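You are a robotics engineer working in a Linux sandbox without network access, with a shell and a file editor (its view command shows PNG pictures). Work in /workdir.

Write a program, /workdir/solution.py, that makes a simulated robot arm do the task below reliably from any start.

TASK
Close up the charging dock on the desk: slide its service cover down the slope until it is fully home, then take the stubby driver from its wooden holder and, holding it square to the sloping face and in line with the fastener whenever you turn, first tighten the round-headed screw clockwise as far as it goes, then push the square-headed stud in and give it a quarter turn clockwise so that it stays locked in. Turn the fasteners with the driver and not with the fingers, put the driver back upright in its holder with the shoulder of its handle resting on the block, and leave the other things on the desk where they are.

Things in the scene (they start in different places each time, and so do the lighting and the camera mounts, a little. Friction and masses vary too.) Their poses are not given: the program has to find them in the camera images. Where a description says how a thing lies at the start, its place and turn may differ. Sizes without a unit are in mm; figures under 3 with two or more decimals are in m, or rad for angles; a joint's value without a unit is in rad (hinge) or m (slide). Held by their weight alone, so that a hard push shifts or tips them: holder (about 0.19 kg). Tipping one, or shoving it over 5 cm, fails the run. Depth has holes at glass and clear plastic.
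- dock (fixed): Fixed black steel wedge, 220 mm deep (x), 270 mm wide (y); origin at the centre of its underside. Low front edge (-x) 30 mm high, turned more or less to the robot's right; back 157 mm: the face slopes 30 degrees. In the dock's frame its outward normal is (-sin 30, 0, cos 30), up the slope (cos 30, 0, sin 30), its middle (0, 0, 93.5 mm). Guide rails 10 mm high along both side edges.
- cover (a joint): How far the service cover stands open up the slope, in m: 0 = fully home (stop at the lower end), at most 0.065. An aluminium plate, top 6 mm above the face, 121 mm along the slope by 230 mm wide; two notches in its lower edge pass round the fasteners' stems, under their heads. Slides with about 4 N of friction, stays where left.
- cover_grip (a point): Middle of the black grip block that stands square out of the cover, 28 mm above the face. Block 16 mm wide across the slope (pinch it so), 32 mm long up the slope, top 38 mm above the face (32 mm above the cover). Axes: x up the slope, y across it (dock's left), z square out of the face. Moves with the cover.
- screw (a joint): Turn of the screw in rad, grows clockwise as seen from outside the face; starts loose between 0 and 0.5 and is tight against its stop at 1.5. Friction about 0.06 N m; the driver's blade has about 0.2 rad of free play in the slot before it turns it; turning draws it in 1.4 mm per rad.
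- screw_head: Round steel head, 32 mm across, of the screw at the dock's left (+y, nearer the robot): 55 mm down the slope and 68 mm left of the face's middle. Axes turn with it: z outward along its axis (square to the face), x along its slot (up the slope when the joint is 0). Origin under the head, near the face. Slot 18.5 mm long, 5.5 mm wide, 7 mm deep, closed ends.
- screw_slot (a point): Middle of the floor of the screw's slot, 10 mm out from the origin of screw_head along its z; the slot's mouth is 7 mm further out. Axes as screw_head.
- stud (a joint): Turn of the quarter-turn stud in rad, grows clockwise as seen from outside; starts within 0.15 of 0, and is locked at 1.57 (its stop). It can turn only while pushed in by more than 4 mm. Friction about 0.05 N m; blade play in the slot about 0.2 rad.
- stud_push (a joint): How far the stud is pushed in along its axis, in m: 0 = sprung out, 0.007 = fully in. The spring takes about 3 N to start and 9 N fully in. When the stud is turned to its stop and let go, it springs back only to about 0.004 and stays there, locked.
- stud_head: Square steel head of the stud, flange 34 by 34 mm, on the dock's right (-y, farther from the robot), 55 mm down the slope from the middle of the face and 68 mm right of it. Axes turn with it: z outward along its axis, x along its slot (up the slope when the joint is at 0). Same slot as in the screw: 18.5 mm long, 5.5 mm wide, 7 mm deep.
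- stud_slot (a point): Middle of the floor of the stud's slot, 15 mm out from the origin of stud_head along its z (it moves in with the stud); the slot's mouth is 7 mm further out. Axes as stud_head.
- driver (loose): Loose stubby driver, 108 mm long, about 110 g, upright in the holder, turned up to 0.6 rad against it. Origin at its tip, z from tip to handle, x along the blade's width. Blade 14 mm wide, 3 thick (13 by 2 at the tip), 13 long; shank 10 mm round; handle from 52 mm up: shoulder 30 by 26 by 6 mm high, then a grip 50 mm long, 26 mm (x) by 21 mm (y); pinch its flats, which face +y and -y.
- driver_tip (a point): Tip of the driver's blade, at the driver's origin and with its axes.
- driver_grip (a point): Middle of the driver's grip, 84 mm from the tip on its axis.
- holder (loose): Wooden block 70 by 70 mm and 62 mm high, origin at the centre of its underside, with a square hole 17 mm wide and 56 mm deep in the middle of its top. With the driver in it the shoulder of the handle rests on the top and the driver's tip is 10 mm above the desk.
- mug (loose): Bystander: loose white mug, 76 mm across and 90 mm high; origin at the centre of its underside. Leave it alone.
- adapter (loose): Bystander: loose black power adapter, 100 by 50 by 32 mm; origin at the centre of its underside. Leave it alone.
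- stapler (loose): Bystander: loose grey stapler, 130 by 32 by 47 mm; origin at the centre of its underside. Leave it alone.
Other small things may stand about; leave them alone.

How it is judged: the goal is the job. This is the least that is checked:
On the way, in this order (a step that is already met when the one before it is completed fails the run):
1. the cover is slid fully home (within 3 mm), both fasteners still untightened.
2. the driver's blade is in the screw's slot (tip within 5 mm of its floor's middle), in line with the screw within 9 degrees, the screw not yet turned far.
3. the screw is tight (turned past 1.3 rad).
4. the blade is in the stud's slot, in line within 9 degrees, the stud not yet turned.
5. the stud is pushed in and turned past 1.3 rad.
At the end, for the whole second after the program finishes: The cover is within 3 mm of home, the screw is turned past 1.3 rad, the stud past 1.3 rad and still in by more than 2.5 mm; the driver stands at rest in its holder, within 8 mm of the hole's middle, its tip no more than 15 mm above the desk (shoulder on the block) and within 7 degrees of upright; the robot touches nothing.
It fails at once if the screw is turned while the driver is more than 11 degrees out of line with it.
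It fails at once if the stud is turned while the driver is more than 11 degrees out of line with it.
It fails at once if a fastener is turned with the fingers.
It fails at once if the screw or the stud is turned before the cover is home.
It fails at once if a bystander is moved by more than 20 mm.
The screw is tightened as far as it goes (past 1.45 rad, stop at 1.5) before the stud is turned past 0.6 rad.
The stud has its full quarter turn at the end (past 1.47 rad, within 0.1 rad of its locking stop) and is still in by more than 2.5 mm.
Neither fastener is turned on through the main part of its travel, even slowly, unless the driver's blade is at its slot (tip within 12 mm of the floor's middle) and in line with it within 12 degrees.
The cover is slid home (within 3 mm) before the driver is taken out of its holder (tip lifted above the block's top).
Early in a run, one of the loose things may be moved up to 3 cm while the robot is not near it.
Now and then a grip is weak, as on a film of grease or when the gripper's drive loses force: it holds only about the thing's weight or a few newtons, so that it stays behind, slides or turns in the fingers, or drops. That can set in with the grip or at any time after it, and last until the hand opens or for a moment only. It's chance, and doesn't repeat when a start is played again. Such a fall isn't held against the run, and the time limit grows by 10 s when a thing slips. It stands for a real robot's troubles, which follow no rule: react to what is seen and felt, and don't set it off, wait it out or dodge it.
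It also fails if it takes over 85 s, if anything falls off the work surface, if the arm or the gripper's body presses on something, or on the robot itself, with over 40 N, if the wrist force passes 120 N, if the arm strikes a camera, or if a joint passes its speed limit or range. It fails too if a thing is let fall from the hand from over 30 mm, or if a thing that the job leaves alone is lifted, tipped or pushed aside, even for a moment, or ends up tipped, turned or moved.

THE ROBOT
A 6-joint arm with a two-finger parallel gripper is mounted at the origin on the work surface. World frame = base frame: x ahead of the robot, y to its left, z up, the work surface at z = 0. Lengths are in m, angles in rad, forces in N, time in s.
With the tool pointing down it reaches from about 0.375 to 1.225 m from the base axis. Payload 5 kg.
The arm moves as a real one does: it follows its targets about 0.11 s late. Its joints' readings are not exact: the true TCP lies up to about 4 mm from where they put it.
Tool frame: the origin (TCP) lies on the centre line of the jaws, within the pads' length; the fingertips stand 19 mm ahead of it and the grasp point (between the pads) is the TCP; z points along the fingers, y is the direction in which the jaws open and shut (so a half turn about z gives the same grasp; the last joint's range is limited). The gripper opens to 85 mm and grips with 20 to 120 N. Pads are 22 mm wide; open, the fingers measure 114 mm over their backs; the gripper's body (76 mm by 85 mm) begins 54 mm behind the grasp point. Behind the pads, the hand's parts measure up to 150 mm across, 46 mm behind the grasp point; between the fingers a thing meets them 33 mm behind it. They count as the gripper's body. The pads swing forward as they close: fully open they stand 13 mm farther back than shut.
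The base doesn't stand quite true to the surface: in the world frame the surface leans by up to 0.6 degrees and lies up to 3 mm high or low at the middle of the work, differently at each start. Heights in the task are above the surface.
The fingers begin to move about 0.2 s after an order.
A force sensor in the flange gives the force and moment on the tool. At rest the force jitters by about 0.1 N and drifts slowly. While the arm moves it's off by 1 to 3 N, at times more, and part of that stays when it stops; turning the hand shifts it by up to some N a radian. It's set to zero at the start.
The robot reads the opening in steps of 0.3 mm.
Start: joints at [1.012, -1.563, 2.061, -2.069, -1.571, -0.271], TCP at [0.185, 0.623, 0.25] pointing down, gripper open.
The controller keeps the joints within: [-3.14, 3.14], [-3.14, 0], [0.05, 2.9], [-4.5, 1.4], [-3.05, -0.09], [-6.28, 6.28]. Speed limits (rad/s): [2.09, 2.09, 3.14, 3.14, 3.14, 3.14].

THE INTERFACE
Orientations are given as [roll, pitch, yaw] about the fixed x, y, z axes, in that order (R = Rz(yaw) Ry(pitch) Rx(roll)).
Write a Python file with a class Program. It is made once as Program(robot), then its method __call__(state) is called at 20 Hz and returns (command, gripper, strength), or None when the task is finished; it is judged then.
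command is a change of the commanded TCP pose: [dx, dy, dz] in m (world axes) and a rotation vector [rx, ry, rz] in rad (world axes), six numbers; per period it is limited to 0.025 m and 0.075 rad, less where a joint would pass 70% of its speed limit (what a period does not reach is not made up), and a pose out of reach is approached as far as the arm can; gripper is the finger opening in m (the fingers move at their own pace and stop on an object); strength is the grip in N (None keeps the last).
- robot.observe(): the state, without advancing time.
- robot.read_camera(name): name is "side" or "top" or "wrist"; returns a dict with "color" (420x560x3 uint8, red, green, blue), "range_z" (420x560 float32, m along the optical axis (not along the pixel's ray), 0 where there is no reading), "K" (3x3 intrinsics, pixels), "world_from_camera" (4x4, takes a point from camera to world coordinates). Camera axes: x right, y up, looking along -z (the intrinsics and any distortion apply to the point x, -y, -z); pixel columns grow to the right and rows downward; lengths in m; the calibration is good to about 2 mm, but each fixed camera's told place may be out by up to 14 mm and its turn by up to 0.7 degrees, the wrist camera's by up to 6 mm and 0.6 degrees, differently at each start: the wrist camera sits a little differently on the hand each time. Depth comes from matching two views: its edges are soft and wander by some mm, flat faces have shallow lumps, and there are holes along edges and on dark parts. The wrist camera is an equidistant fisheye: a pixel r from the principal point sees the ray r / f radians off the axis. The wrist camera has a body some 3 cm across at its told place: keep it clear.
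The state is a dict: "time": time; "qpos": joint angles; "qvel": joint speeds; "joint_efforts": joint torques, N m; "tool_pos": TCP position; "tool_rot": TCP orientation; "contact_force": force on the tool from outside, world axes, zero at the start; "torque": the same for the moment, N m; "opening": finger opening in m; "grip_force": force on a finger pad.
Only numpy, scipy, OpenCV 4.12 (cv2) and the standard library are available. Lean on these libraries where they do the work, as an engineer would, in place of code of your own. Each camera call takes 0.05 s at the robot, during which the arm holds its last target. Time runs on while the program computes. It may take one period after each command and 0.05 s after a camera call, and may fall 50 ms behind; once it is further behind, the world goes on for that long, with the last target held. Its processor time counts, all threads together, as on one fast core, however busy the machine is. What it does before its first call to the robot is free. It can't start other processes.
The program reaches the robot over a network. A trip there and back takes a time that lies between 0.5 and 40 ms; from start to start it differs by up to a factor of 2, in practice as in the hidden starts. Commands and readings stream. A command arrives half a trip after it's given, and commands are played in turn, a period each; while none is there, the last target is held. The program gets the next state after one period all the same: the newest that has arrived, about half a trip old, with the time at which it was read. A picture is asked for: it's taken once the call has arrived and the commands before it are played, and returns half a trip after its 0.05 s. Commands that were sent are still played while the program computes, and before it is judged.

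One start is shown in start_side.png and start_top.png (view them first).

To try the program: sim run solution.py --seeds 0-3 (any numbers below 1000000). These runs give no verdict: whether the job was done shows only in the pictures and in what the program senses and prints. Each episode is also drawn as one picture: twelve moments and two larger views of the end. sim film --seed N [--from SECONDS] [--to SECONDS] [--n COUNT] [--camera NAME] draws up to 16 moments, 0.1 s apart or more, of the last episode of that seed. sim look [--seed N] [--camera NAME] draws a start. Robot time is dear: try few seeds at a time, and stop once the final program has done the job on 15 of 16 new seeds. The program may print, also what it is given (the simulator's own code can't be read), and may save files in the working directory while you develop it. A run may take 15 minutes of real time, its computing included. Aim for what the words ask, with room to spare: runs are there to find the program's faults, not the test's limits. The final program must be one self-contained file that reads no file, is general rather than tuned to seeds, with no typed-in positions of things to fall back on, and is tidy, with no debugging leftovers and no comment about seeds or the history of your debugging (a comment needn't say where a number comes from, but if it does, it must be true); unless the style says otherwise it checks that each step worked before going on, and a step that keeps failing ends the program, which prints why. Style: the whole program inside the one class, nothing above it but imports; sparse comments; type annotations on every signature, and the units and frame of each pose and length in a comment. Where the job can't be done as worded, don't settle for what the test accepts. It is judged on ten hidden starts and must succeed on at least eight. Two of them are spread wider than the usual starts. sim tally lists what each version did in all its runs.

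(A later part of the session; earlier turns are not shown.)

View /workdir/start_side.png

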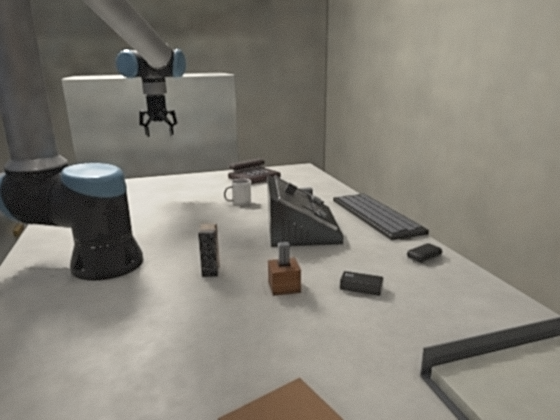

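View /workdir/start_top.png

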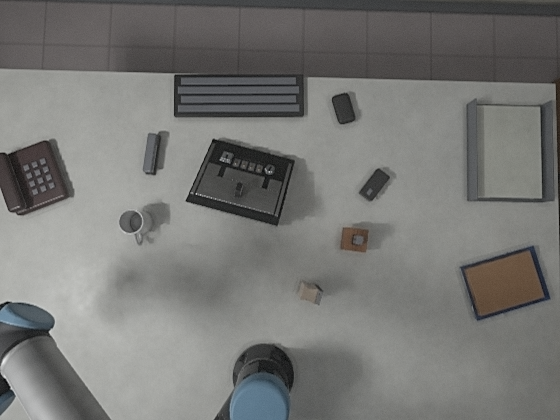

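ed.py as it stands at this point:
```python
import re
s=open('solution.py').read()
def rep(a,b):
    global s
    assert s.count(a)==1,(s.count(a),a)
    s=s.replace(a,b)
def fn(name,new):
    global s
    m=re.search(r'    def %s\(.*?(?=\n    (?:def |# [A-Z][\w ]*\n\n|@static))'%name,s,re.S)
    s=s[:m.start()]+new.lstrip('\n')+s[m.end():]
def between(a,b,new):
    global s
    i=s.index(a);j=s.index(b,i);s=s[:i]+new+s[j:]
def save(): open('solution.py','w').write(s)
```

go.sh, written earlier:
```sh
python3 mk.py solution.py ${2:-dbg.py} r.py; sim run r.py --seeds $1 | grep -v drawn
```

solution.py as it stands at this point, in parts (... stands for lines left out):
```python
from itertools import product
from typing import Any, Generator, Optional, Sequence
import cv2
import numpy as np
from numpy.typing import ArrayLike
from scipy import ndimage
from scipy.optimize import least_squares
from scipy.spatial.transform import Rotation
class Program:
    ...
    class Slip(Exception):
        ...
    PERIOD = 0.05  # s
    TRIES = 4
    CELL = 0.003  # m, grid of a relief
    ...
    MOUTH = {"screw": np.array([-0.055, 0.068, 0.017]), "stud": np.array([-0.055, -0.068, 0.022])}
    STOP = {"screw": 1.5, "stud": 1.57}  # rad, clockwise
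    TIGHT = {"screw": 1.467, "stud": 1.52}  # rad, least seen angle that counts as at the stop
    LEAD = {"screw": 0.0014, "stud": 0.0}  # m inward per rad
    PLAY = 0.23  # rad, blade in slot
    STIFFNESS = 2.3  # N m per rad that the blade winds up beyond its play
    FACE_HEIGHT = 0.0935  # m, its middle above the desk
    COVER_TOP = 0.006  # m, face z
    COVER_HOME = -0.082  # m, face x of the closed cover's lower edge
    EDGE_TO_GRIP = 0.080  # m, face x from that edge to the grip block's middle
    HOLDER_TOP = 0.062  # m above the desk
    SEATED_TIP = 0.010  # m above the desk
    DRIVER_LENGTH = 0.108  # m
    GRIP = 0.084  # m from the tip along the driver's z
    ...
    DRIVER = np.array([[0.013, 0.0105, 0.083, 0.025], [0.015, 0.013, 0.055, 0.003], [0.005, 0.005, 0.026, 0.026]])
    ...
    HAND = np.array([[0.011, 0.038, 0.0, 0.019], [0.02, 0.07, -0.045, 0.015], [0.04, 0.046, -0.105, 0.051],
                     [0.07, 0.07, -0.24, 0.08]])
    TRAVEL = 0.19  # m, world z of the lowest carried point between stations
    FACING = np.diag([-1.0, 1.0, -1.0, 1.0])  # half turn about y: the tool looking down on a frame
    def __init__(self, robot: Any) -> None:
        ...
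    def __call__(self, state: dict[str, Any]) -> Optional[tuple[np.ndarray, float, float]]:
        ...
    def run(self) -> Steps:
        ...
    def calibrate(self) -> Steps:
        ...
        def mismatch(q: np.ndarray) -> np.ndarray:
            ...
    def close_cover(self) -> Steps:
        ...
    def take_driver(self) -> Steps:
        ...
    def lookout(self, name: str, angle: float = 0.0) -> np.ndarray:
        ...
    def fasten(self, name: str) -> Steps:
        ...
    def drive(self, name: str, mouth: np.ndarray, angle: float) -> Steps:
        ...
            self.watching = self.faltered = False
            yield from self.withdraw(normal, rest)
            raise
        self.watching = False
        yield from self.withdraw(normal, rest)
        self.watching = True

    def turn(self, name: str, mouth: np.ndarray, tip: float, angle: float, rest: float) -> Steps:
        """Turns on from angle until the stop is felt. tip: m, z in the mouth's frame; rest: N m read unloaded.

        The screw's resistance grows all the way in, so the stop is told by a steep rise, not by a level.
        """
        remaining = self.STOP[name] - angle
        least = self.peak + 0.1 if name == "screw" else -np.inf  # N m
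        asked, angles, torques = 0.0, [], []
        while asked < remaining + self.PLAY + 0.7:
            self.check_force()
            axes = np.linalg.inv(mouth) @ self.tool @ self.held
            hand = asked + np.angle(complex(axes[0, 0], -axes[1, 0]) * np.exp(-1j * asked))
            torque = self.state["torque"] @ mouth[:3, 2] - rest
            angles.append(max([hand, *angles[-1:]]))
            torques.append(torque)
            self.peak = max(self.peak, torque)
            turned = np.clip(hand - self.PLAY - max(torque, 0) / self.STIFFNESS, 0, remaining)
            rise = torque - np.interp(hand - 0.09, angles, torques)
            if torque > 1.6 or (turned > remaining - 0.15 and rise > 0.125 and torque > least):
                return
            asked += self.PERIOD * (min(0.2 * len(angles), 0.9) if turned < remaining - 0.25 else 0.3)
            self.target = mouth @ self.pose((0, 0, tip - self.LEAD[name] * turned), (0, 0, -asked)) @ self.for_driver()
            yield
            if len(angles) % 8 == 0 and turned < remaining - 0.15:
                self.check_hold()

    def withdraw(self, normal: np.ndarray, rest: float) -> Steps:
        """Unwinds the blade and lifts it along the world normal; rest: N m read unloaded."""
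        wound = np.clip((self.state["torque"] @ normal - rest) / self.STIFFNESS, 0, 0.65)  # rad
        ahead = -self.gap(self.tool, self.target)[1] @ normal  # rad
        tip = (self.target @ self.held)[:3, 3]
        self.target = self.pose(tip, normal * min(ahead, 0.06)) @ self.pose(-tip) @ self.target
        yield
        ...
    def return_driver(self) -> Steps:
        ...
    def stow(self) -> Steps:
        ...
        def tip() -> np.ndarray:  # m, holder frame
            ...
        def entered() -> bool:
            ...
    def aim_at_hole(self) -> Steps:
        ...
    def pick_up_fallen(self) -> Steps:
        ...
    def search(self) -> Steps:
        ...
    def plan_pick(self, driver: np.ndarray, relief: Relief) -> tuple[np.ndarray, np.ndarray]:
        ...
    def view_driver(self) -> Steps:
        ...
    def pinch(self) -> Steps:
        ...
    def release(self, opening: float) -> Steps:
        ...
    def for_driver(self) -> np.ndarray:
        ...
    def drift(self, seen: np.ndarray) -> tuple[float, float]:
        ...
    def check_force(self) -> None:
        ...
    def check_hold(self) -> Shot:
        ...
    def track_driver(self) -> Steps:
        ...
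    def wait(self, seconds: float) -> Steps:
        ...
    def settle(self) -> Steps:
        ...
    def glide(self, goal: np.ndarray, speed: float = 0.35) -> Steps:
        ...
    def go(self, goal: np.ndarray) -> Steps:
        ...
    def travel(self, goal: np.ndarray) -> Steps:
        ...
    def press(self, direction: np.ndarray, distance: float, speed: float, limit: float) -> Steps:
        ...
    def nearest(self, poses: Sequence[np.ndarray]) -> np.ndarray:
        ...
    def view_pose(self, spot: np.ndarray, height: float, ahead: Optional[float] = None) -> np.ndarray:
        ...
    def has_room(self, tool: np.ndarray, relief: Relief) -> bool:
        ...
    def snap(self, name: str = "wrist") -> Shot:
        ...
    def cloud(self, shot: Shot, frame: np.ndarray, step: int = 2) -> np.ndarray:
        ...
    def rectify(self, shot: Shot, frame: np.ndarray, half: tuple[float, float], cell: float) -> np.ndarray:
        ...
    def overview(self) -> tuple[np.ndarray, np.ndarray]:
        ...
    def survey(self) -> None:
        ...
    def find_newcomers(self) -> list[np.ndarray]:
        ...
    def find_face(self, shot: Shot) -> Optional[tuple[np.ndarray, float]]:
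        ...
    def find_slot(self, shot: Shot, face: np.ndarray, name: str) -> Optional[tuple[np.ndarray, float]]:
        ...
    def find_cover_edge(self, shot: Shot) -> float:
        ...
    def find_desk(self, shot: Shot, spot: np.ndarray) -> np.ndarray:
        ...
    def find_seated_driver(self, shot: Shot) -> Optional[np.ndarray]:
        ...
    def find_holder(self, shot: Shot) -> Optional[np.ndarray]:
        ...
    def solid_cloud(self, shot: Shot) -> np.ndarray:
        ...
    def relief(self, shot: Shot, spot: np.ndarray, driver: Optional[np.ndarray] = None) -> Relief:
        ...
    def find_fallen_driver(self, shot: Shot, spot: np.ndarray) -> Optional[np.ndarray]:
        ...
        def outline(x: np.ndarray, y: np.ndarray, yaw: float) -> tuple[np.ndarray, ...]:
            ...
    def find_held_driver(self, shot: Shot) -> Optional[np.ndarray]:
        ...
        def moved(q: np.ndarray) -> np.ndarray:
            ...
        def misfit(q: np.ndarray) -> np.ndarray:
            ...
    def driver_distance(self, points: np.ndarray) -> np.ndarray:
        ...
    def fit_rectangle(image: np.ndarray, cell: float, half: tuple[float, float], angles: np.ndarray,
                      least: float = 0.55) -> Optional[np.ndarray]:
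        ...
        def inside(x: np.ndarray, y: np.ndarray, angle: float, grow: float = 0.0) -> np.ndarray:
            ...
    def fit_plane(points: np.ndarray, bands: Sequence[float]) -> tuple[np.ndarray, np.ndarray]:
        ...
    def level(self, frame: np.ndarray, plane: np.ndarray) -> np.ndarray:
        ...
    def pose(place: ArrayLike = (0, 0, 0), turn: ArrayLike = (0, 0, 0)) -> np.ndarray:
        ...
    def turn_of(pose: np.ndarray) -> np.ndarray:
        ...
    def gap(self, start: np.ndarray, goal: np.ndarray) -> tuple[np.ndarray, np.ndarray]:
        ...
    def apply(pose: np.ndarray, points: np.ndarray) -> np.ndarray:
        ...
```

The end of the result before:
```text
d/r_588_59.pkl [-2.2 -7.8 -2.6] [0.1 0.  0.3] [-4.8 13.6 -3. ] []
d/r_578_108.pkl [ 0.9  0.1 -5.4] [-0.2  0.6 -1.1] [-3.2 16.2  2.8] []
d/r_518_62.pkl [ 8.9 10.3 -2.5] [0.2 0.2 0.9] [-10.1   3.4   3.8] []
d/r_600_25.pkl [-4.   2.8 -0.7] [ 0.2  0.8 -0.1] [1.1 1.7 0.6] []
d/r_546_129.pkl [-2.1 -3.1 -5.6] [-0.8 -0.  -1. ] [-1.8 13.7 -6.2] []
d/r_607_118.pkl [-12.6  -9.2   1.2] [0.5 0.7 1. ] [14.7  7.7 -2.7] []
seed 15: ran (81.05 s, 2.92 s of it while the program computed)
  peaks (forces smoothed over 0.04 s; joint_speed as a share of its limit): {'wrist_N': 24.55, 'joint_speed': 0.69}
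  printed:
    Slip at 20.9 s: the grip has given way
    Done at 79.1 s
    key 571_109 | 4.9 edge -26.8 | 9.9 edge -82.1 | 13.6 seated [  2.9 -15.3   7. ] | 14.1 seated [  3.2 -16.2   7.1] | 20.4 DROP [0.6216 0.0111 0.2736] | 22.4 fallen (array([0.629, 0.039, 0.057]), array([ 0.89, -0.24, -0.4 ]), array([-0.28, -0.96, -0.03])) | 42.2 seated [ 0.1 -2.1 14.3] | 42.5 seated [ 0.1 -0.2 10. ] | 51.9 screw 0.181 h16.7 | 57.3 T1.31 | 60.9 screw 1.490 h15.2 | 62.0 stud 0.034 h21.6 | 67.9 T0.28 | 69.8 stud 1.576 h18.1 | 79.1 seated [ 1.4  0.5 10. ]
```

```bash
cd /workdir; rm d/r_*; bash go.sh 20-27
```

```text
seed 20: ran (48.85 s, 1.53 s of it while the program computed)
  peaks (forces smoothed over 0.04 s; joint_speed as a share of its limit): {'wrist_N': 22.93, 'joint_speed': 0.41}
  printed:
    Done at 47.2 s
    key 538_48 | 4.9 edge -31.1 | 9.8 edge -82.0 | 13.5 seated [ 6.2  2.7 15.2] | 20.0 screw 0.233 h16.7 | 25.6 T1.03 | 29.1 screw 1.490 h15.3 | 30.2 stud -0.066 h21.6 | 36.4 T0.17 | 38.3 stud 1.564 h18.1 | 47.2 seated [-0.3  0.9  9.8]
seed 21: ran (48.78 s, 1.74 s of it while the program computed)
  peaks (forces smoothed over 0.04 s; joint_speed as a share of its limit): {'wrist_N': 19.23, 'joint_speed': 0.43}
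  printed:
    Done at 47.3 s
    key 596_90 | 5.0 edge -34.7 | 9.8 edge -81.9 | 13.1 seated [-13.6 -10.   15.2] | 13.7 seated [-13.8 -10.8  15.3] | 19.8 screw 0.378 h16.5 | 25.4 T1.04 | 28.9 screw 1.492 h15.2 | 30.1 stud 0.031 h21.7 | 36.2 T0.12 | 38.2 stud 1.585 h18.2 | 47.3 seated [ 1.   1.  10.1]
seed 22: ran (48.66 s, 1.53 s of it while the program computed)
  peaks (forces smoothed over 0.04 s; joint_speed as a share of its limit): {'wrist_N': 22.75, 'joint_speed': 0.41}
  printed:
    Done at 47.1 s
    key 545_20 | 4.8 edge -36.3 | 9.6 edge -82.0 | 13.3 seated [ 8.7 -1.2  8.3] | 13.7 seated [ 8.9 -1.2  8.4] | 20.3 screw 0.421 h16.9 | 25.6 T1.16 | 29.1 screw 1.488 h15.6 | 30.3 stud 0.006 h21.8 | 36.3 T0.23 | 38.2 stud 1.581 h18.0 | 47.1 seated [-0.4  0.7 10.1]
seed 23: ran (47.33 s, 1.18 s of it while the program computed)
  peaks (forces smoothed over 0.04 s; joint_speed as a share of its limit): {'wrist_N': 21.69, 'joint_speed': 0.4}
  printed:
    Done at 45.9 s
    key 577_74 | 4.9 edge -46.2 | 9.4 edge -82.2 | 12.6 seated [ 6.7  9.5 19.2] | 13.0 seated [ 6.9 10.2 19.2] | 18.9 screw 0.410 h16.2 | 24.8 T0.85 | 28.3 screw 1.491 h15.0 | 29.3 stud -0.076 h21.7 | 35.5 T-0.27 | 37.2 stud 1.568 h18.0 | 45.9 seated [ 0.7  0.9 10.2]
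seed 24: ran (61.88 s, 1.31 s of it while the program computed)
  peaks (forces smoothed over 0.04 s; joint_speed as a share of its limit): {'wrist_N': 17.81, 'joint_speed': 0.44}
  printed:
    Slip at 16.3 s: the grip has given way
    Slip at 22.7 s: the grip has given way
    Done at 60.3 s
    key 532_67 | 4.7 edge -28.7 | 9.7 edge -81.8 | 13.1 seated [ 10.3 -19.4   6. ] | 13.6 seated [ 10.9 -20.8   6.1] | 19.7 seated [ 0.4 -0.4 10. ] | 20.0 seated [-0.  -0.1 10. ] | 26.4 seated [ 0.4 -0.4  9.9] | 26.7 seated [-0.1 -0.1  9.9] | 33.0 screw 0.367 h17.0 | 38.5 T1.17 | 42.1 screw 1.496 h15.6 | 43.1 stud -0.127 h21.9 | 49.6 T0.14 | 51.5 stud 1.562 h18.2 | 60.3 seated [0.1 0.2 9.4]
seed 25: ran (47.95 s, 0.96 s of it while the program computed)
  peaks (forces smoothed over 0.04 s; joint_speed as a share of its limit): {'wrist_N': 19.29, 'joint_speed': 0.59}
  printed:
    Done at 46.5 s
    key 525_0 | 4.9 edge -31.1 | 9.8 edge -81.8 | 13.1 seated [ 9.1 -0.7 12.7] | 13.4 seated [ 9.4 -0.7 12.6] | 20.0 screw 0.307 h17.1 | 25.5 T1.20 | 29.0 screw 1.488 h15.7 | 30.1 stud -0.129 h21.9 | 36.3 T0.22 | 38.2 stud 1.571 h18.1 | 46.5 seated [-0.6  0.5  9.8]
seed 26: ran (48.21 s, 1.14 s of it while the program computed)
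  peaks (forces smoothed over 0.04 s; joint_speed as a share of its limit): {'wrist_N': 20.3, 'joint_speed': 0.43}
  printed:
    Done at 46.7 s
    key 544_34 | 4.8 edge -42.5 | 9.4 edge -82.5 | 13.1 seated [ 22.6 -11.6  11.1] | 13.7 seated [ 24.4 -12.2  11.2] | 20.3 screw 0.349 h16.9 | 25.4 T1.25 | 28.8 screw 1.485 h15.7 | 29.9 stud -0.084 h21.7 | 35.9 T0.33 | 37.8 stud 1.583 h18.1 | 46.7 seated [-0.2  1.2  9.5]
seed 27: ran (46.63 s, 0.97 s of it while the program computed)
  peaks (forces smoothed over 0.04 s; joint_speed as a share of its limit): {'wrist_N': 23.23, 'joint_speed': 0.41}
  printed:
    Done at 45.1 s
    key 583_33 | 4.9 edge -31.4 | 9.9 edge -81.8 | 13.0 seated [-5.9  2.8  8.9] | 18.9 screw 0.057 h16.9 | 24.3 T1.12 | 27.8 screw 1.487 h15.2 | 28.8 stud 0.117 h21.7 | 34.5 T0.17 | 36.5 stud 1.574 h18.1 | 45.1 seated [ 0.2  1.3 10.2]
8 run
```

```bash
cd /workdir; cat > t8.py <<'E'
import pickle,numpy as np,glob
from scipy.spatial.transform import Rotation as Ro
np.set_printoptions(precision=2,suppress=True,linewidth=170)
for f in glob.glob('d/r_*.pkl'):
  sh,log,notes,x=pickle.load(open(f,'rb'));F=x['face'][:3,:3];segs=[];cur=[]
  for st,T,tag in log:
    if 'drive/turn' in tag or (cur and 'withdraw' in tag and 'drive/turn' in last):
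        R=F.T@Ro.from_euler('xyz',st['tool_rot']).as_matrix();cur.append((np.arctan2(R[1,0],-R[0,0]),st['torque']@F[:,2],*(st['contact_force']@F),*(st['torque']@F)[:2]))
    elif cur: segs.append(np.array(cur));cur=[]
    last=tag
  for s in segs:
    a=np.maximum.accumulate(s[:,0]);r=s[:,1]-np.interp(a-.09,a,s[:,1]);k=(a>1.68)&(a<a[-1]-.1)
    print(f[4:-4],'end %.2f'%a[-1],'T %.2f'%(s[-1,1]-s[0,1]),'max early rise %.3f'%(r[k].max() if k.any() else 0),r[-5:],'dF',np.abs(s[:,2:5]-s[0,2:5]).max(0))
  print('   ',round(x['scale'],4),[n.split(None,2)[2] for n in notes if 'press' in n][2:])
E
python3 t8.py; ls -t pics | head -8
```

```text
538_48 end 2.21 T 1.02 max early rise 0.062 [0.03 0.02 0.05 0.12 0.15] dF [4.36 9.8  3.55]
538_48 end 1.91 T 0.15 max early rise -0.016 [0.03 0.06 0.09 0.12 0.14] dF [ 2.92 11.59  1.69]
    1.0025 ['True 7.0 2.5', 'False 50.0 50.0', 'True 13.0 9.4', 'True 21.0 17.1', 'False 24.0 24.0', 'False 33.0 33.0', 'True 9.0 2.8']
583_33 end 2.20 T 1.12 max early rise 0.090 [0.03 0.03 0.03 0.07 0.16] dF [ 8.75  7.59 11.57]
583_33 end 1.90 T 0.17 max early rise 0.011 [0.02 0.04 0.07 0.11 0.14] dF [5.31 7.09 1.33]
    1.0067 ['True 7.0 2.6', 'False 50.0 50.0', 'True 13.0 9.9', 'True 21.0 17.1', 'False 24.0 24.0', 'False 32.8 32.8', 'True 9.0 2.8']
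532_67 end 2.22 T 1.16 max early rise 0.065 [0.06 0.04 0.05 0.12 0.15] dF [5.47 5.83 6.34]
532_67 end 1.91 T 0.13 max early rise 0.011 [0.04 0.06 0.1  0.12 0.17] dF [5.33 5.13 1.46]
    1.0 ['True 7.0 2.7', 'False 50.0 50.0', 'False -2.6 0.0', 'False 9.0 9.0', 'False 50.0 50.0', 'False 13.1 13.1', 'False 9.0 9.0', 'False 50.0 50.0', 'True 13.0 9.8', 'True 21.0 17.6', 'False 24.0 24.0', 'False 33.0 33.0', 'True 9.0 3.0']
545_20 end 2.21 T 1.17 max early rise 0.063 [0.06 0.06 0.07 0.11 0.15] dF [4.17 2.29 7.86]
545_20 end 1.90 T 0.24 max early rise 0.007 [0.04 0.06 0.1  0.12 0.15] dF [3.99 2.41 1.87]
    1.0038 ['True 7.0 2.8', 'False 50.0 50.0', 'True 13.0 9.3', 'True 21.0 17.0', 'False 24.0 24.0', 'False 32.7 32.7', 'True 9.0 2.5']
577_74 end 2.23 T 0.85 max early rise 0.076 [0.04 0.03 0.04 0.09 0.17] dF [11.97  7.5  10.65]
577_74 end 1.90 T -0.26 max early rise -0.016 [0.02 0.05 0.09 0.11 0.13] dF [13.83  5.28  1.85]
    0.9932 ['True 7.0 2.7', 'False 50.0 50.0', 'True 13.0 9.3', 'True 21.0 17.1', 'False 24.0 24.0', 'False 32.9 32.9', 'True 9.0 3.0']
525_0 end 2.22 T 1.19 max early rise 0.059 [0.06 0.06 0.08 0.12 0.17] dF [2.33 1.67 5.34]
525_0 end 1.90 T 0.21 max early rise 0.008 [0.04 0.07 0.1  0.11 0.17] dF [1.88 1.5  1.42]
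    1.0021 ['True 7.0 2.8', 'False 50.0 50.0', 'True 13.0 9.9', 'True 21.0 17.6', 'False 24.0 24.0', 'False 33.1 33.1', 'True 9.0 3.0']
544_34 end 2.19 T 1.23 max early rise 0.065 [0.05 0.06 0.04 0.05 0.13] dF [4.89 5.35 2.86]
544_34 end 1.89 T 0.34 max early rise 0.009 [0.02 0.05 0.07 0.12 0.15] dF [3.76 5.05 1.49]
    0.9954 ['True 7.0 2.6', 'False 50.0 50.0', 'True 13.0 9.5', 'True 21.0 17.2', 'False 24.0 24.0', 'False 32.9 32.9', 'True 9.0 3.0']
596_90 end 2.22 T 1.05 max early rise 0.070 [0.04 0.02 0.01 0.11 0.18] dF [3.67 1.87 3.51]
596_90 end 1.91 T 0.12 max early rise 0.004 [0.03 0.07 0.1  0.11 0.15] dF [2.21 1.76 1.26]
    0.9942 ['True 7.0 2.6', 'False 50.0 50.0', 'True 13.0 9.5', 'True 21.0 17.1', 'False 24.0 24.0', 'False 33.0 33.0', 'True 9.0 3.0']
film_38_27.png
film_38_26.png
film_38_25.png
film_38_24.png
film_38_23.png
film_38_22.png
film_38_21.png
film_38_20.png
```

```bash
cd /workdir; python3 - <<'E'
from ed import *
fn('turn','''
    def turn(self, name: str, mouth: np.ndarray, tip: float, angle: float, rest: float) -> Steps:
        """Turns on from angle until the stop is felt. tip: m, z in the mouth's frame; rest: N m read unloaded.

        The screw's resistance grows all the way in, so the stop is told by a steep rise, not by a level.
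        """
        remaining = self.STOP[name] - angle
        slack_end = remaining + self.PLAY  # the hand's turn at which an unloaded blade would meet the stop
        least = self.peak + 0.1 if name == "screw" else -np.inf  # N m
        asked, angles, torques = 0.0, [], []
        while asked < slack_end + 0.7:
            self.check_force()
            hand = asked + self.gap(self.tool, self.target)[1] @ mouth[:3, 2]
            torque = self.state["torque"] @ mouth[:3, 2] - rest
            angles.append(max([hand, *angles[-1:]]))
            torques.append(torque)
            self.peak = max(self.peak, torque)
            rise = torque - np.interp(hand - 0.09, angles, torques)
            if torque > 1.9 or (hand > slack_end - 0.05 and rise > 0.125 and torque > least):
                return
            turned = np.clip(hand - self.PLAY - max(torque, 0) / self.STIFFNESS, 0, remaining)
            far = turned < remaining - 0.25 and hand < slack_end + 0.2
            asked += self.PERIOD * (min(0.2 * len(angles), 0.9) if far else 0.3)
            self.target = mouth @ self.pose((0, 0, tip - self.LEAD[name] * turned), (0, 0, -asked)) @ self.for_driver()
            yield
            if far and len(angles) % 8 == 0:
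                self.check_hold()
''')
save()
E
sed -n 1,470p solution.py; awk 'length>120' solution.py
```

View /workdir/pics/film_38_24.png

```text
from itertools import product
from typing import Any, Generator, Optional, Sequence

import cv2
import numpy as np
from numpy.typing import ArrayLike
from scipy import ndimage
from scipy.optimize import least_squares
from scipy.spatial.transform import Rotation


class Program:
    """Closes the dock's cover, turns both fasteners with the driver and puts the driver back.

    Lengths are in m, angles in rad, forces in N, times in s. A pose is a 4x4 matrix, in the
    world frame unless its comment names another. The face frame lies at the middle of the
    dock's face: x up the slope, y to the dock's left, z outward. Steps are generators that
    yield once per control period.
    """

    Steps = Generator[None, None, Any]
    Shot = dict[str, Any]
    Relief = tuple[np.ndarray, np.ndarray]  # world z (m) on a grid, and the world xy (m) of its corner

    class Slip(Exception):
        """The driver has moved in the fingers or left them."""

    PERIOD = 0.05  # s
    TRIES = 4
    CELL = 0.003  # m, grid of a relief
    # Middle of each slot's mouth before turning: m, face frame.
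    MOUTH = {"screw": np.array([-0.055, 0.068, 0.017]), "stud": np.array([-0.055, -0.068, 0.022])}
    STOP = {"screw": 1.5, "stud": 1.57}  # rad, clockwise
    TIGHT = {"screw": 1.467, "stud": 1.52}  # rad, least seen angle that counts as at the stop
    LEAD = {"screw": 0.0014, "stud": 0.0}  # m inward per rad
    PLAY = 0.23  # rad, blade in slot
    STIFFNESS = 2.3  # N m per rad that the blade winds up beyond its play
    FACE_HEIGHT = 0.0935  # m, its middle above the desk
    COVER_TOP = 0.006  # m, face z
    COVER_HOME = -0.082  # m, face x of the closed cover's lower edge
    EDGE_TO_GRIP = 0.080  # m, face x from that edge to the grip block's middle
    HOLDER_TOP = 0.062  # m above the desk
    SEATED_TIP = 0.010  # m above the desk
    DRIVER_LENGTH = 0.108  # m
    GRIP = 0.084  # m from the tip along the driver's z
    # Grip, shoulder and shank as boxes: half x, half y, middle z, half z; m, driver frame.
    DRIVER = np.array([[0.013, 0.0105, 0.083, 0.025], [0.015, 0.013, 0.055, 0.003], [0.005, 0.005, 0.026, 0.026]])
    # Fingers, linkage, body and wrist as boxes with some margin: half x, half y, middle z, half z; m, tool frame.
    HAND = np.array([[0.011, 0.038, 0.0, 0.019], [0.02, 0.07, -0.045, 0.015], [0.04, 0.046, -0.105, 0.051],
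                     [0.07, 0.07, -0.24, 0.08]])
    TRAVEL = 0.19  # m, world z of the lowest carried point between stations
    FACING = np.diag([-1.0, 1.0, -1.0, 1.0])  # half turn about y: the tool looking down on a frame

    def __init__(self, robot: Any) -> None:
        cv2.setNumThreads(1)
        self.robot = robot
        self.state: dict[str, Any] = {}
        self.tool = self.target = self.sent = np.eye(4)  # TCP poses: measured, wanted, last commanded
        self.opening = 0.085  # m
        self.strength = 40.0  # N
        self.rays: dict[str, np.ndarray] = {}  # per pixel, camera frame, at 1 m along the axis
        self.mount = np.eye(4)  # wrist camera pose, tool frame
        self.mount_fix = np.eye(4)  # true wrist camera pose in its told frame
        self.depth_scale = 1.0  # true over read wrist depth
        self.first_heights = np.zeros(0)  # m above the desk, per top camera pixel, at the start
        self.face = np.eye(4)  # pose of the face frame
        self.holder = np.eye(4)  # pose of the middle of the holder's underside
        self.held: Optional[np.ndarray] = None  # driver pose, tool frame
        self.last_held = np.zeros(3)  # m, world: the TCP when the driver was last between the pads
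        self.watching = False  # whether a slip interrupts the present step
        self.faltered = False
        self.peak = 0.0  # N m, the most that the screw has been given
        self.job = self.run()

    def __call__(self, state: dict[str, Any]) -> Optional[tuple[np.ndarray, float, float]]:
        self.tool = self.pose(state["tool_pos"], Rotation.from_euler("xyz", state["tool_rot"]).as_rotvec())
        if not self.state:
            self.target = self.sent = self.tool
        self.state = state
        if self.held is not None and state["opening"] > 0.015:
            self.last_held = self.tool[:3, 3]
        firm = 0.017 < state["opening"] < 0.023 and state["grip_force"] > 0.4 * self.strength
        self.faltered = self.watching and (self.faltered or not firm)
        try:
            next(self.job)
        except StopIteration:
            return None
        except RuntimeError as error:
            print(f"Stopped at {state['time']:.1f} s: {error}")
            return None
        command = np.r_[self.gap(self.sent, self.target)]
        self.sent = self.target
        return command, self.opening, self.strength

    # The job

    def run(self) -> Steps:
        self.survey()
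        yield from self.calibrate()
        yield from self.close_cover()
        todo = ["screw", "stud"]
        for _ in range(self.TRIES + 1):
            try:
                if todo:
                    yield from self.take_driver()
                    yield from self.travel(self.lookout(todo[0]))
                while todo:
                    yield from self.fasten(todo[0])
                    todo.pop(0)
            except self.Slip as slip:
                print(f"Slip at {self.state['time']:.1f} s: {slip}")
            self.watching = self.faltered = False
            yield from self.return_driver()
            if not todo:
                print(f"Done at {self.state['time']:.1f} s")
                return
        raise RuntimeError("the driver keeps slipping")

    def calibrate(self) -> Steps:
        """Sees both slots at two turns of the hand, which fixes the camera's mount and scale and the face frame."""
        above = self.face @ self.pose((-0.045, 0, 0.15))
        turned = self.nearest([above @ self.pose(turn=(0, 0, a)) @ self.FACING for a in (1.4, -1.4)])
        shots, scales = [], []
        for goal in (turned, above @ self.FACING):
            yield from self.go(goal)
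            for _ in range(self.TRIES):
                shot = self.snap()
                found = self.find_face(shot)
                if found is not None:
                    break
                yield
            else:
                raise RuntimeError("the wrist camera can't find the two slots")
            self.face = found[0]
            shots.append(shot)
            scales.append(found[1])
        self.depth_scale = float(np.mean(scales))
        views = []  # told camera pose, and the face's pose in the camera frame
        for shot in shots:
            found = self.find_face(dict(shot, points=self.depth_scale * shot["points"]))
            if found is None:
                raise RuntimeError("the wrist camera can't find the two slots")
            views.append((shot["pose"], np.linalg.inv(shot["pose"]) @ found[0]))
        marks = np.array([*self.MOUTH.values(), (-0.055, 0, 0.12)])  # m, face frame

        def mismatch(q: np.ndarray) -> np.ndarray:
            first, second = (self.apply(told @ self.pose(q[:3], q[3:]) @ seen, marks) for told, seen in views)
            return np.r_[(first - second).ravel() / 0.0004, q[:3] / 0.004, q[3:] / 0.006]

        fit = least_squares(mismatch, np.zeros(6), x_scale=0.001)
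        if np.abs(fit.fun).max() > 5:
            raise RuntimeError("the two views of the dock disagree")
        self.mount_fix = self.pose(fit.x[:3], fit.x[3:])
        self.mount = np.linalg.inv(self.tool) @ views[1][0] @ self.mount_fix
        self.face = views[1][0] @ self.mount_fix @ views[1][1]

    def close_cover(self) -> Steps:
        down = -self.face[:3, 0]
        edge = self.find_cover_edge(self.snap())  # m, face x
        self.opening, self.strength = 0.04, 40.0
        for _ in range(self.TRIES):
            yield from self.go(self.face @ self.pose((edge + self.EDGE_TO_GRIP, 0, 0.07)) @ self.FACING)
            if not (yield from self.press(-self.face[:3, 2], 0.035, 0.06, 12.0)):
                yield from self.pinch()
            stopped = False
            if 0.011 < self.state["opening"] < 0.02:
                yield from self.press(down, edge - self.COVER_HOME - 0.003, 0.05, 25.0)
                stopped = yield from self.press(down, 0.007, 0.005, 9.0)
                edge = self.find_cover_edge(self.snap())
            yield from self.release(0.04)
            yield from self.glide(self.target @ self.pose((0, 0, -0.04)))
            if edge < self.COVER_HOME + (0.0022 if stopped else 0.001):
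                return
            yield from self.settle()
            edge = self.find_cover_edge(self.snap())
        raise RuntimeError("the cover won't slide home")

    def take_driver(self) -> Steps:
        self.opening, self.strength = 0.045, 100.0
        for _ in range(self.TRIES):
            driver = yield from self.view_driver()
            if driver is None:
                continue
            grasp = self.nearest([driver @ self.pose((0, 0, self.GRIP + 0.001), (0, 0, a)) @ self.FACING
                                  for a in (0, np.pi)])
            yield from self.go(grasp @ self.pose((0, 0, -0.05)))
            if not (yield from self.press(grasp[:3, 2], 0.05, 0.08, 10.0)):
                break
            yield from self.glide(grasp @ self.pose((0, 0, -0.06)))
        else:
            raise RuntimeError("the fingers can't get round the driver in its holder")
        yield from self.pinch()
        self.held = self.pose((0, 0, self.GRIP + 0.001)) @ self.FACING
        seen = self.find_held_driver(self.snap())
        if seen is not None and self.drift(seen)[0] < 0.005:
            self.held = self.pose(self.apply(seen, np.array([0, 0, self.GRIP])) + (0, 0, self.GRIP)) @ self.FACING
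        self.watching = True
        for rise in (0.02, 0.05):  # m
            yield from self.glide(self.target @ self.pose((0, 0, -rise)))
            yield from self.wait(0.1)
            self.check_hold()

    def lookout(self, name: str, angle: float = 0.0) -> np.ndarray:
        """TCP pose, turned clockwise by angle, from which the held driver doesn't hide the slot."""
        return self.face @ self.pose(self.MOUTH[name], (0, 0, -angle)) @ self.pose((0.04, 0, 0.035)) @ self.for_driver()

    def fasten(self, name: str) -> Steps:
        lookout = self.lookout(name)
        for aside in (0.0, 0.0, 0.0012, -0.0012, None):  # m across the slot
            yield from self.go(lookout)
            slot = self.find_slot(self.check_hold(), self.face, name)
            if slot is None:
                continue
            mouth, angle = slot
            sunk = self.MOUTH[name][2] - mouth[2]  # m
            if angle > self.TIGHT[name] and (name == "screw" or sunk > 0.0028):
                return
            if aside is not None:
                yield from self.drive(name, self.face @ self.pose(mouth, (0, 0, -angle)) @ self.pose((0, aside, 0)), angle)
                if name == "stud":
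                    lookout = self.lookout(name, self.STOP[name])
        raise RuntimeError(f"the {name} won't turn to its stop")

    def drive(self, name: str, mouth: np.ndarray, angle: float) -> Steps:
        """Puts the blade in the slot with this mouth pose and clockwise angle, turns it and draws back."""
        normal = mouth[:3, 2]
        yield from self.go(mouth @ self.pose((0, 0, 0.003)) @ self.for_driver())
        rest = self.state["torque"] @ normal  # N m
        try:
            self.check_hold()
            reach, force = (0.013, 4.0) if name == "screw" else (0.021, 11.0)  # m, N
            pressed = yield from self.press(-normal, reach, 0.01, force)
            self.check_hold()
            tip = (np.linalg.inv(mouth) @ self.target @ self.held)[2, 3]  # m, z in the mouth's frame
            height = (np.linalg.inv(self.face) @ mouth)[2, 3] + tip  # m, face z
            if pressed and (tip < -0.005 if name == "screw" else height < 0.010):
                yield from self.turn(name, mouth, tip + (0.001 if name == "screw" else -0.0003), angle, rest)
        except self.Slip:
            self.watching = self.faltered = False
            yield from self.withdraw(normal, rest)
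            raise
        self.watching = False
        yield from self.withdraw(normal, rest)
        self.watching = True

    def turn(self, name: str, mouth: np.ndarray, tip: float, angle: float, rest: float) -> Steps:
        """Turns on from angle until the stop is felt. tip: m, z in the mouth's frame; rest: N m read unloaded.

        The screw's resistance grows all the way in, so the stop is told by a steep rise, not by a level.
        """
        remaining = self.STOP[name] - angle
        slack_end = remaining + self.PLAY  # the hand's turn at which an unloaded blade would meet the stop
        least = self.peak + 0.1 if name == "screw" else -np.inf  # N m
        asked, angles, torques = 0.0, [], []
        while asked < slack_end + 0.7:
            self.check_force()
            hand = asked + self.gap(self.tool, self.target)[1] @ mouth[:3, 2]
            torque = self.state["torque"] @ mouth[:3, 2] - rest
            angles.append(max([hand, *angles[-1:]]))
            torques.append(torque)
            self.peak = max(self.peak, torque)
            rise = torque - np.interp(hand - 0.09, angles, torques)
            if torque > 1.9 or (hand > slack_end - 0.05 and rise > 0.125 and torque > least):
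                return
            turned = np.clip(hand - self.PLAY - max(torque, 0) / self.STIFFNESS, 0, remaining)
            far = turned < remaining - 0.25 and hand < slack_end + 0.2
            asked += self.PERIOD * (min(0.2 * len(angles), 0.9) if far else 0.3)
            self.target = mouth @ self.pose((0, 0, tip - self.LEAD[name] * turned), (0, 0, -asked)) @ self.for_driver()
            yield
            if far and len(angles) % 8 == 0:
                self.check_hold()

    def withdraw(self, normal: np.ndarray, rest: float) -> Steps:
        """Unwinds the blade and lifts it along the world normal; rest: N m read unloaded."""
        wound = np.clip((self.state["torque"] @ normal - rest) / self.STIFFNESS, 0, 0.65)  # rad
        ahead = -self.gap(self.tool, self.target)[1] @ normal  # rad
        tip = (self.target @ self.held)[:3, 3]
        self.target = self.pose(tip, normal * min(ahead, 0.06)) @ self.pose(-tip) @ self.target
        yield
        yield from self.glide(self.pose(tip, normal * (wound + 0.03)) @ self.pose(-tip) @ self.target)
        yield from self.glide(self.pose(0.028 * normal) @ self.target, 0.07)

    def return_driver(self) -> Steps:
        for _ in range(self.TRIES + 1):
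            if self.held is not None:
                yield from self.stow()
            if self.held is None:
                near = np.linalg.norm(self.last_held[:2] - self.holder[:2, 3]) < 0.07
                if near and (yield from self.view_driver()) is not None:
                    return
                yield from self.pick_up_fallen()
        raise RuntimeError("the driver won't go back into its holder")

    def stow(self) -> Steps:
        """Tries once to seat the driver; clears self.held if it is let go or lost."""

        def tip() -> np.ndarray:  # m, holder frame
            return self.apply(np.linalg.inv(self.holder) @ self.tool, self.held[:3, 3])

        def entered() -> bool:
            return np.hypot(*tip()[:2]) < 0.008 and tip()[2] < self.HOLDER_TOP - 0.005

        yield from self.wait(0.15)
        if (yield from self.track_driver()) and not entered():
            yield from self.aim_at_hole()
            if self.held is not None:
                yield from self.press(-self.holder[:3, 2], 0.024, 0.04, 5.0)
                yield from self.track_driver()
        if self.held is None:
            return
        down = -self.holder[:3, 2]
        if entered():
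            if not (yield from self.press(down, tip()[2] - self.SEATED_TIP - 0.003, 0.07, 8.0)):
                yield from self.press(down, 0.009, 0.01, 2.5)
            if (yield from self.track_driver()) and tip()[2] < self.SEATED_TIP + 0.01:
                yield from self.release(0.045)
                self.held = None
        yield from self.glide(self.pose(-0.07 * down) @ self.target)

    def aim_at_hole(self) -> Steps:
        """Brings the held driver upright with its tip just above the holder's hole."""
        yield from self.travel(self.view_pose(self.holder[:3, 3], self.TRAVEL + self.GRIP, 0.05))
        yield from self.settle()
        for _ in range(self.TRIES):
            shot = self.snap()
            holder = self.find_holder(shot)
            if holder is not None:
                break
            yield
        else:
            raise RuntimeError("the holder's hole can't be seen")
        self.holder = holder
        if not (yield from self.track_driver()):
            return
        # The blade has most room along the hole's diagonals.
        seats = [holder @ self.pose((0, 0, self.SEATED_TIP), (0, 0, a)) @ self.for_driver()
                 for a in np.arange(0.25, 2, 0.5) * np.pi]
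        relief = self.relief(shot, holder[:3, 3])
        seat = self.nearest([s for s in seats if self.has_room(s, relief)] or seats) @ self.held
        over = seat @ self.pose((0, 0, self.HOLDER_TOP - self.SEATED_TIP + 0.008))  # driver pose
        if np.linalg.norm(self.gap(self.target, over @ self.for_driver())[1]) > 0.9:
            yield from self.travel(over @ self.for_driver())
        yield from self.go(over @ self.pose((0, 0, 0.02)) @ self.for_driver())
        # Errors of the arm and the camera only cancel if the hole is seen at the hand's present tilt.
        again = self.find_holder(self.snap()) if self.tool[2, 2] > -0.97 else None
        if again is not None and np.linalg.norm(self.gap(holder, again)[0]) < 0.009:
            self.holder, over = again, self.pose(self.gap(holder, again)[0]) @ over
        if (yield from self.track_driver()):
            yield from self.go(over @ self.for_driver())

    def pick_up_fallen(self) -> Steps:
        """Pinches the fallen driver's handle aslant, so that it can be stood up again."""
        driver, shot = yield from self.search()
        grasp, inside = self.plan_pick(driver, self.relief(shot, driver[:3, 3], driver))
        up = np.array([0, 0, 1]) - grasp[2, 1] * grasp[:3, 1]
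        up /= np.linalg.norm(up)
        self.opening, self.strength = 0.045, 100.0
        yield from self.travel(self.pose(0.05 * up) @ grasp)
        yield from self.go(self.pose(0.05 * up) @ grasp)
        touched = (yield from self.press(-up, 0.041, 0.05, 8.0)) or (yield from self.press(-up, 0.014, 0.012, 4.0))
        yield from self.glide(self.pose(0.003 * up) @ self.target if touched else grasp)
        yield from self.pinch()
        across = np.pi / 2 if self.state["opening"] > 0.0225 else 0.0
        self.held = np.linalg.inv(inside) @ self.pose((0, 0, self.GRIP)) @ self.FACING @ self.pose(turn=(0, 0, across))
        yield from self.glide(self.pose(0.09 * up) @ self.target, 0.2)

    def search(self) -> Steps:
        """Looks for the fallen driver; returns its pose and the picture that shows it."""
        self.opening = 0.085
        foot = self.apply(self.face, np.array([-0.19, 0, 0]))  # m, world: where a thing slides off the dock
        spots = [foot, self.last_held] if np.linalg.norm((self.last_held - foot)[:2]) < 0.18 else [self.last_held, foot]
        spots.append(self.holder[:3, 3])
        tried: list[np.ndarray] = []
        while spots and len(tried) < 2 * self.TRIES:
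            tried.append(spots.pop(0))
            yield from self.travel(self.view_pose(tried[-1], 0.25, 0.03))
            yield from self.settle()
            shot = self.snap()
            driver = self.find_fallen_driver(shot, tried[-1])
            if driver is None:
                leads = self.find_newcomers()
            else:
                leads = [self.apply(driver, np.array([0, 0, self.GRIP]))]
                if np.linalg.norm((leads[0] - tried[-1])[:2]) < 0.11:
                    return driver, shot
            spots[:0] = [lead for lead in leads if all(np.linalg.norm((lead - s)[:2]) > 0.05 for s in tried + spots)
                         or driver is not None]
        raise RuntimeError("the driver has fallen and can't be found")

    def plan_pick(self, driver: np.ndarray, relief: Relief) -> tuple[np.ndarray, np.ndarray]:
        """TCP pose for pinching a fallen driver: in the world, and in a frame at its grip with z towards its tip."""
        options = []
        for side, slant, shy in product(np.arange(4) * np.pi / 2, (0, 0.4, 0.8, 1.05, 1.25), np.arange(0, 0.017, 0.002)):
            inside = self.pose((shy, 0, 0), (0, -slant, 0))
            grasp = driver @ self.pose((0, 0, self.GRIP), (0, 0, side)) @ self.FACING @ inside
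            lean = np.arccos(np.clip(-grasp[2, 2], -1, 1))
            if lean < 1.15 and abs(grasp[2, 1]) < 0.65:
                options.append((max(lean, slant) + 20 * shy, grasp, inside))
        for _, grasp, inside in sorted(options, key=lambda option: option[0]):
            if self.has_room(grasp, relief):
                return grasp, inside
        raise RuntimeError("the driver has fallen where the hand can't get at it")

    def view_driver(self) -> Steps:
        """Brings the camera straight above the holder; returns the seated driver's pose, or None."""
        spot = self.holder[:3, 3]
        goal = self.view_pose(spot, 0.18)
        if np.linalg.norm(self.gap(self.target, goal)[0][:2]) > 0.1:
            yield from self.travel(goal)
        for _ in range(3):
            yield from self.go(self.view_pose(spot, 0.18))
            shot = self.snap()
            driver = self.find_seated_driver(shot)
            if driver is None:
                return None
            spot = driver[:3, 3]
            if np.linalg.norm(shot["pose"][:2, 3] - spot[:2]) < 0.008:
                break
        self.holder = driver @ self.pose((0, 0, -self.SEATED_TIP))
        return driver

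    # The hand

    def pinch(self) -> Steps:
        self.opening = 0.0
        yield from self.wait(0.35)
        for _ in range(15):
            before = self.state["opening"]
            yield
            if abs(self.state["opening"] - before) < 0.0005 and self.state["opening"] < 0.035:
                break
        yield from self.wait(0.1)

    def release(self, opening: float) -> Steps:
        """opening: m between the pads."""
        self.opening = opening
        for _ in range(25):
            yield
            if self.state["opening"] > opening - 0.003:
                return
        raise RuntimeError("the fingers won't open")

    def for_driver(self) -> np.ndarray:
        """Tool pose in the held driver's frame."""
        return np.linalg.inv(self.held)

    def drift(self, seen: np.ndarray) -> tuple[float, float]:
        """How far (m) and by what angle a driver pose in the tool frame has its grip from the held one's."""
        grip = self.pose((0, 0, self.GRIP))
        shift, turn = self.gap(self.held @ grip, seen @ grip)
        return float(np.linalg.norm(shift)), float(np.linalg.norm(turn))

    def check_force(self) -> None:
        if self.faltered:
            raise self.Slip("the grip has given way")

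    def check_hold(self) -> Shot:
        """Raises Slip unless the driver sits in the hand as it was taken; returns the picture used."""
        self.check_force()
        shot = self.snap()
        seen = self.find_held_driver(shot)
        if seen is None:
            raise self.Slip("the driver isn't in the fingers")
        shift, tilt = self.drift(seen)
        if shift > 0.0025 or tilt > 0.04:
            raise self.Slip(f"the driver has moved {1000 * shift:.1f} mm and {np.degrees(tilt):.1f} degrees in the fingers")
        return shot

    def track_driver(self) -> Steps:
        """Updates self.held from a new picture; returns False, with self.held cleared, if the driver is gone."""
                yield from self.drive(name, self.face @ self.pose(mouth, (0, 0, -angle)) @ self.pose((0, aside, 0)), angle)
        for side, slant, shy in product(np.arange(4) * np.pi / 2, (0, 0.4, 0.8, 1.05, 1.25), np.arange(0, 0.017, 0.002)):
            raise self.Slip(f"the driver has moved {1000 * shift:.1f} mm and {np.degrees(tilt):.1f} degrees in the fingers")
        """Downward TCP pose at a world height (m) with the camera, or a point ahead m along tool x, over a world spot."""
        p = p[(np.abs(np.abs(p[:, 1]) - 0.099) < 0.01) & (np.abs(p[:, 0] + 0.055) < 0.06) & (np.abs(p[:, 2] - 0.003) < 0.008)]
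        known |= (np.hypot(x + 0.055, np.abs(y) - 0.068) < np.where(y > 0, 0.02, 0.027)) & (z < np.where(y > 0, 0.02, 0.025))
                                    np.zeros(6), loss="cauchy", f_scale=0.0015, x_scale=[1e-3] * 3 + [0.03] * 3, max_nfev=12)
```

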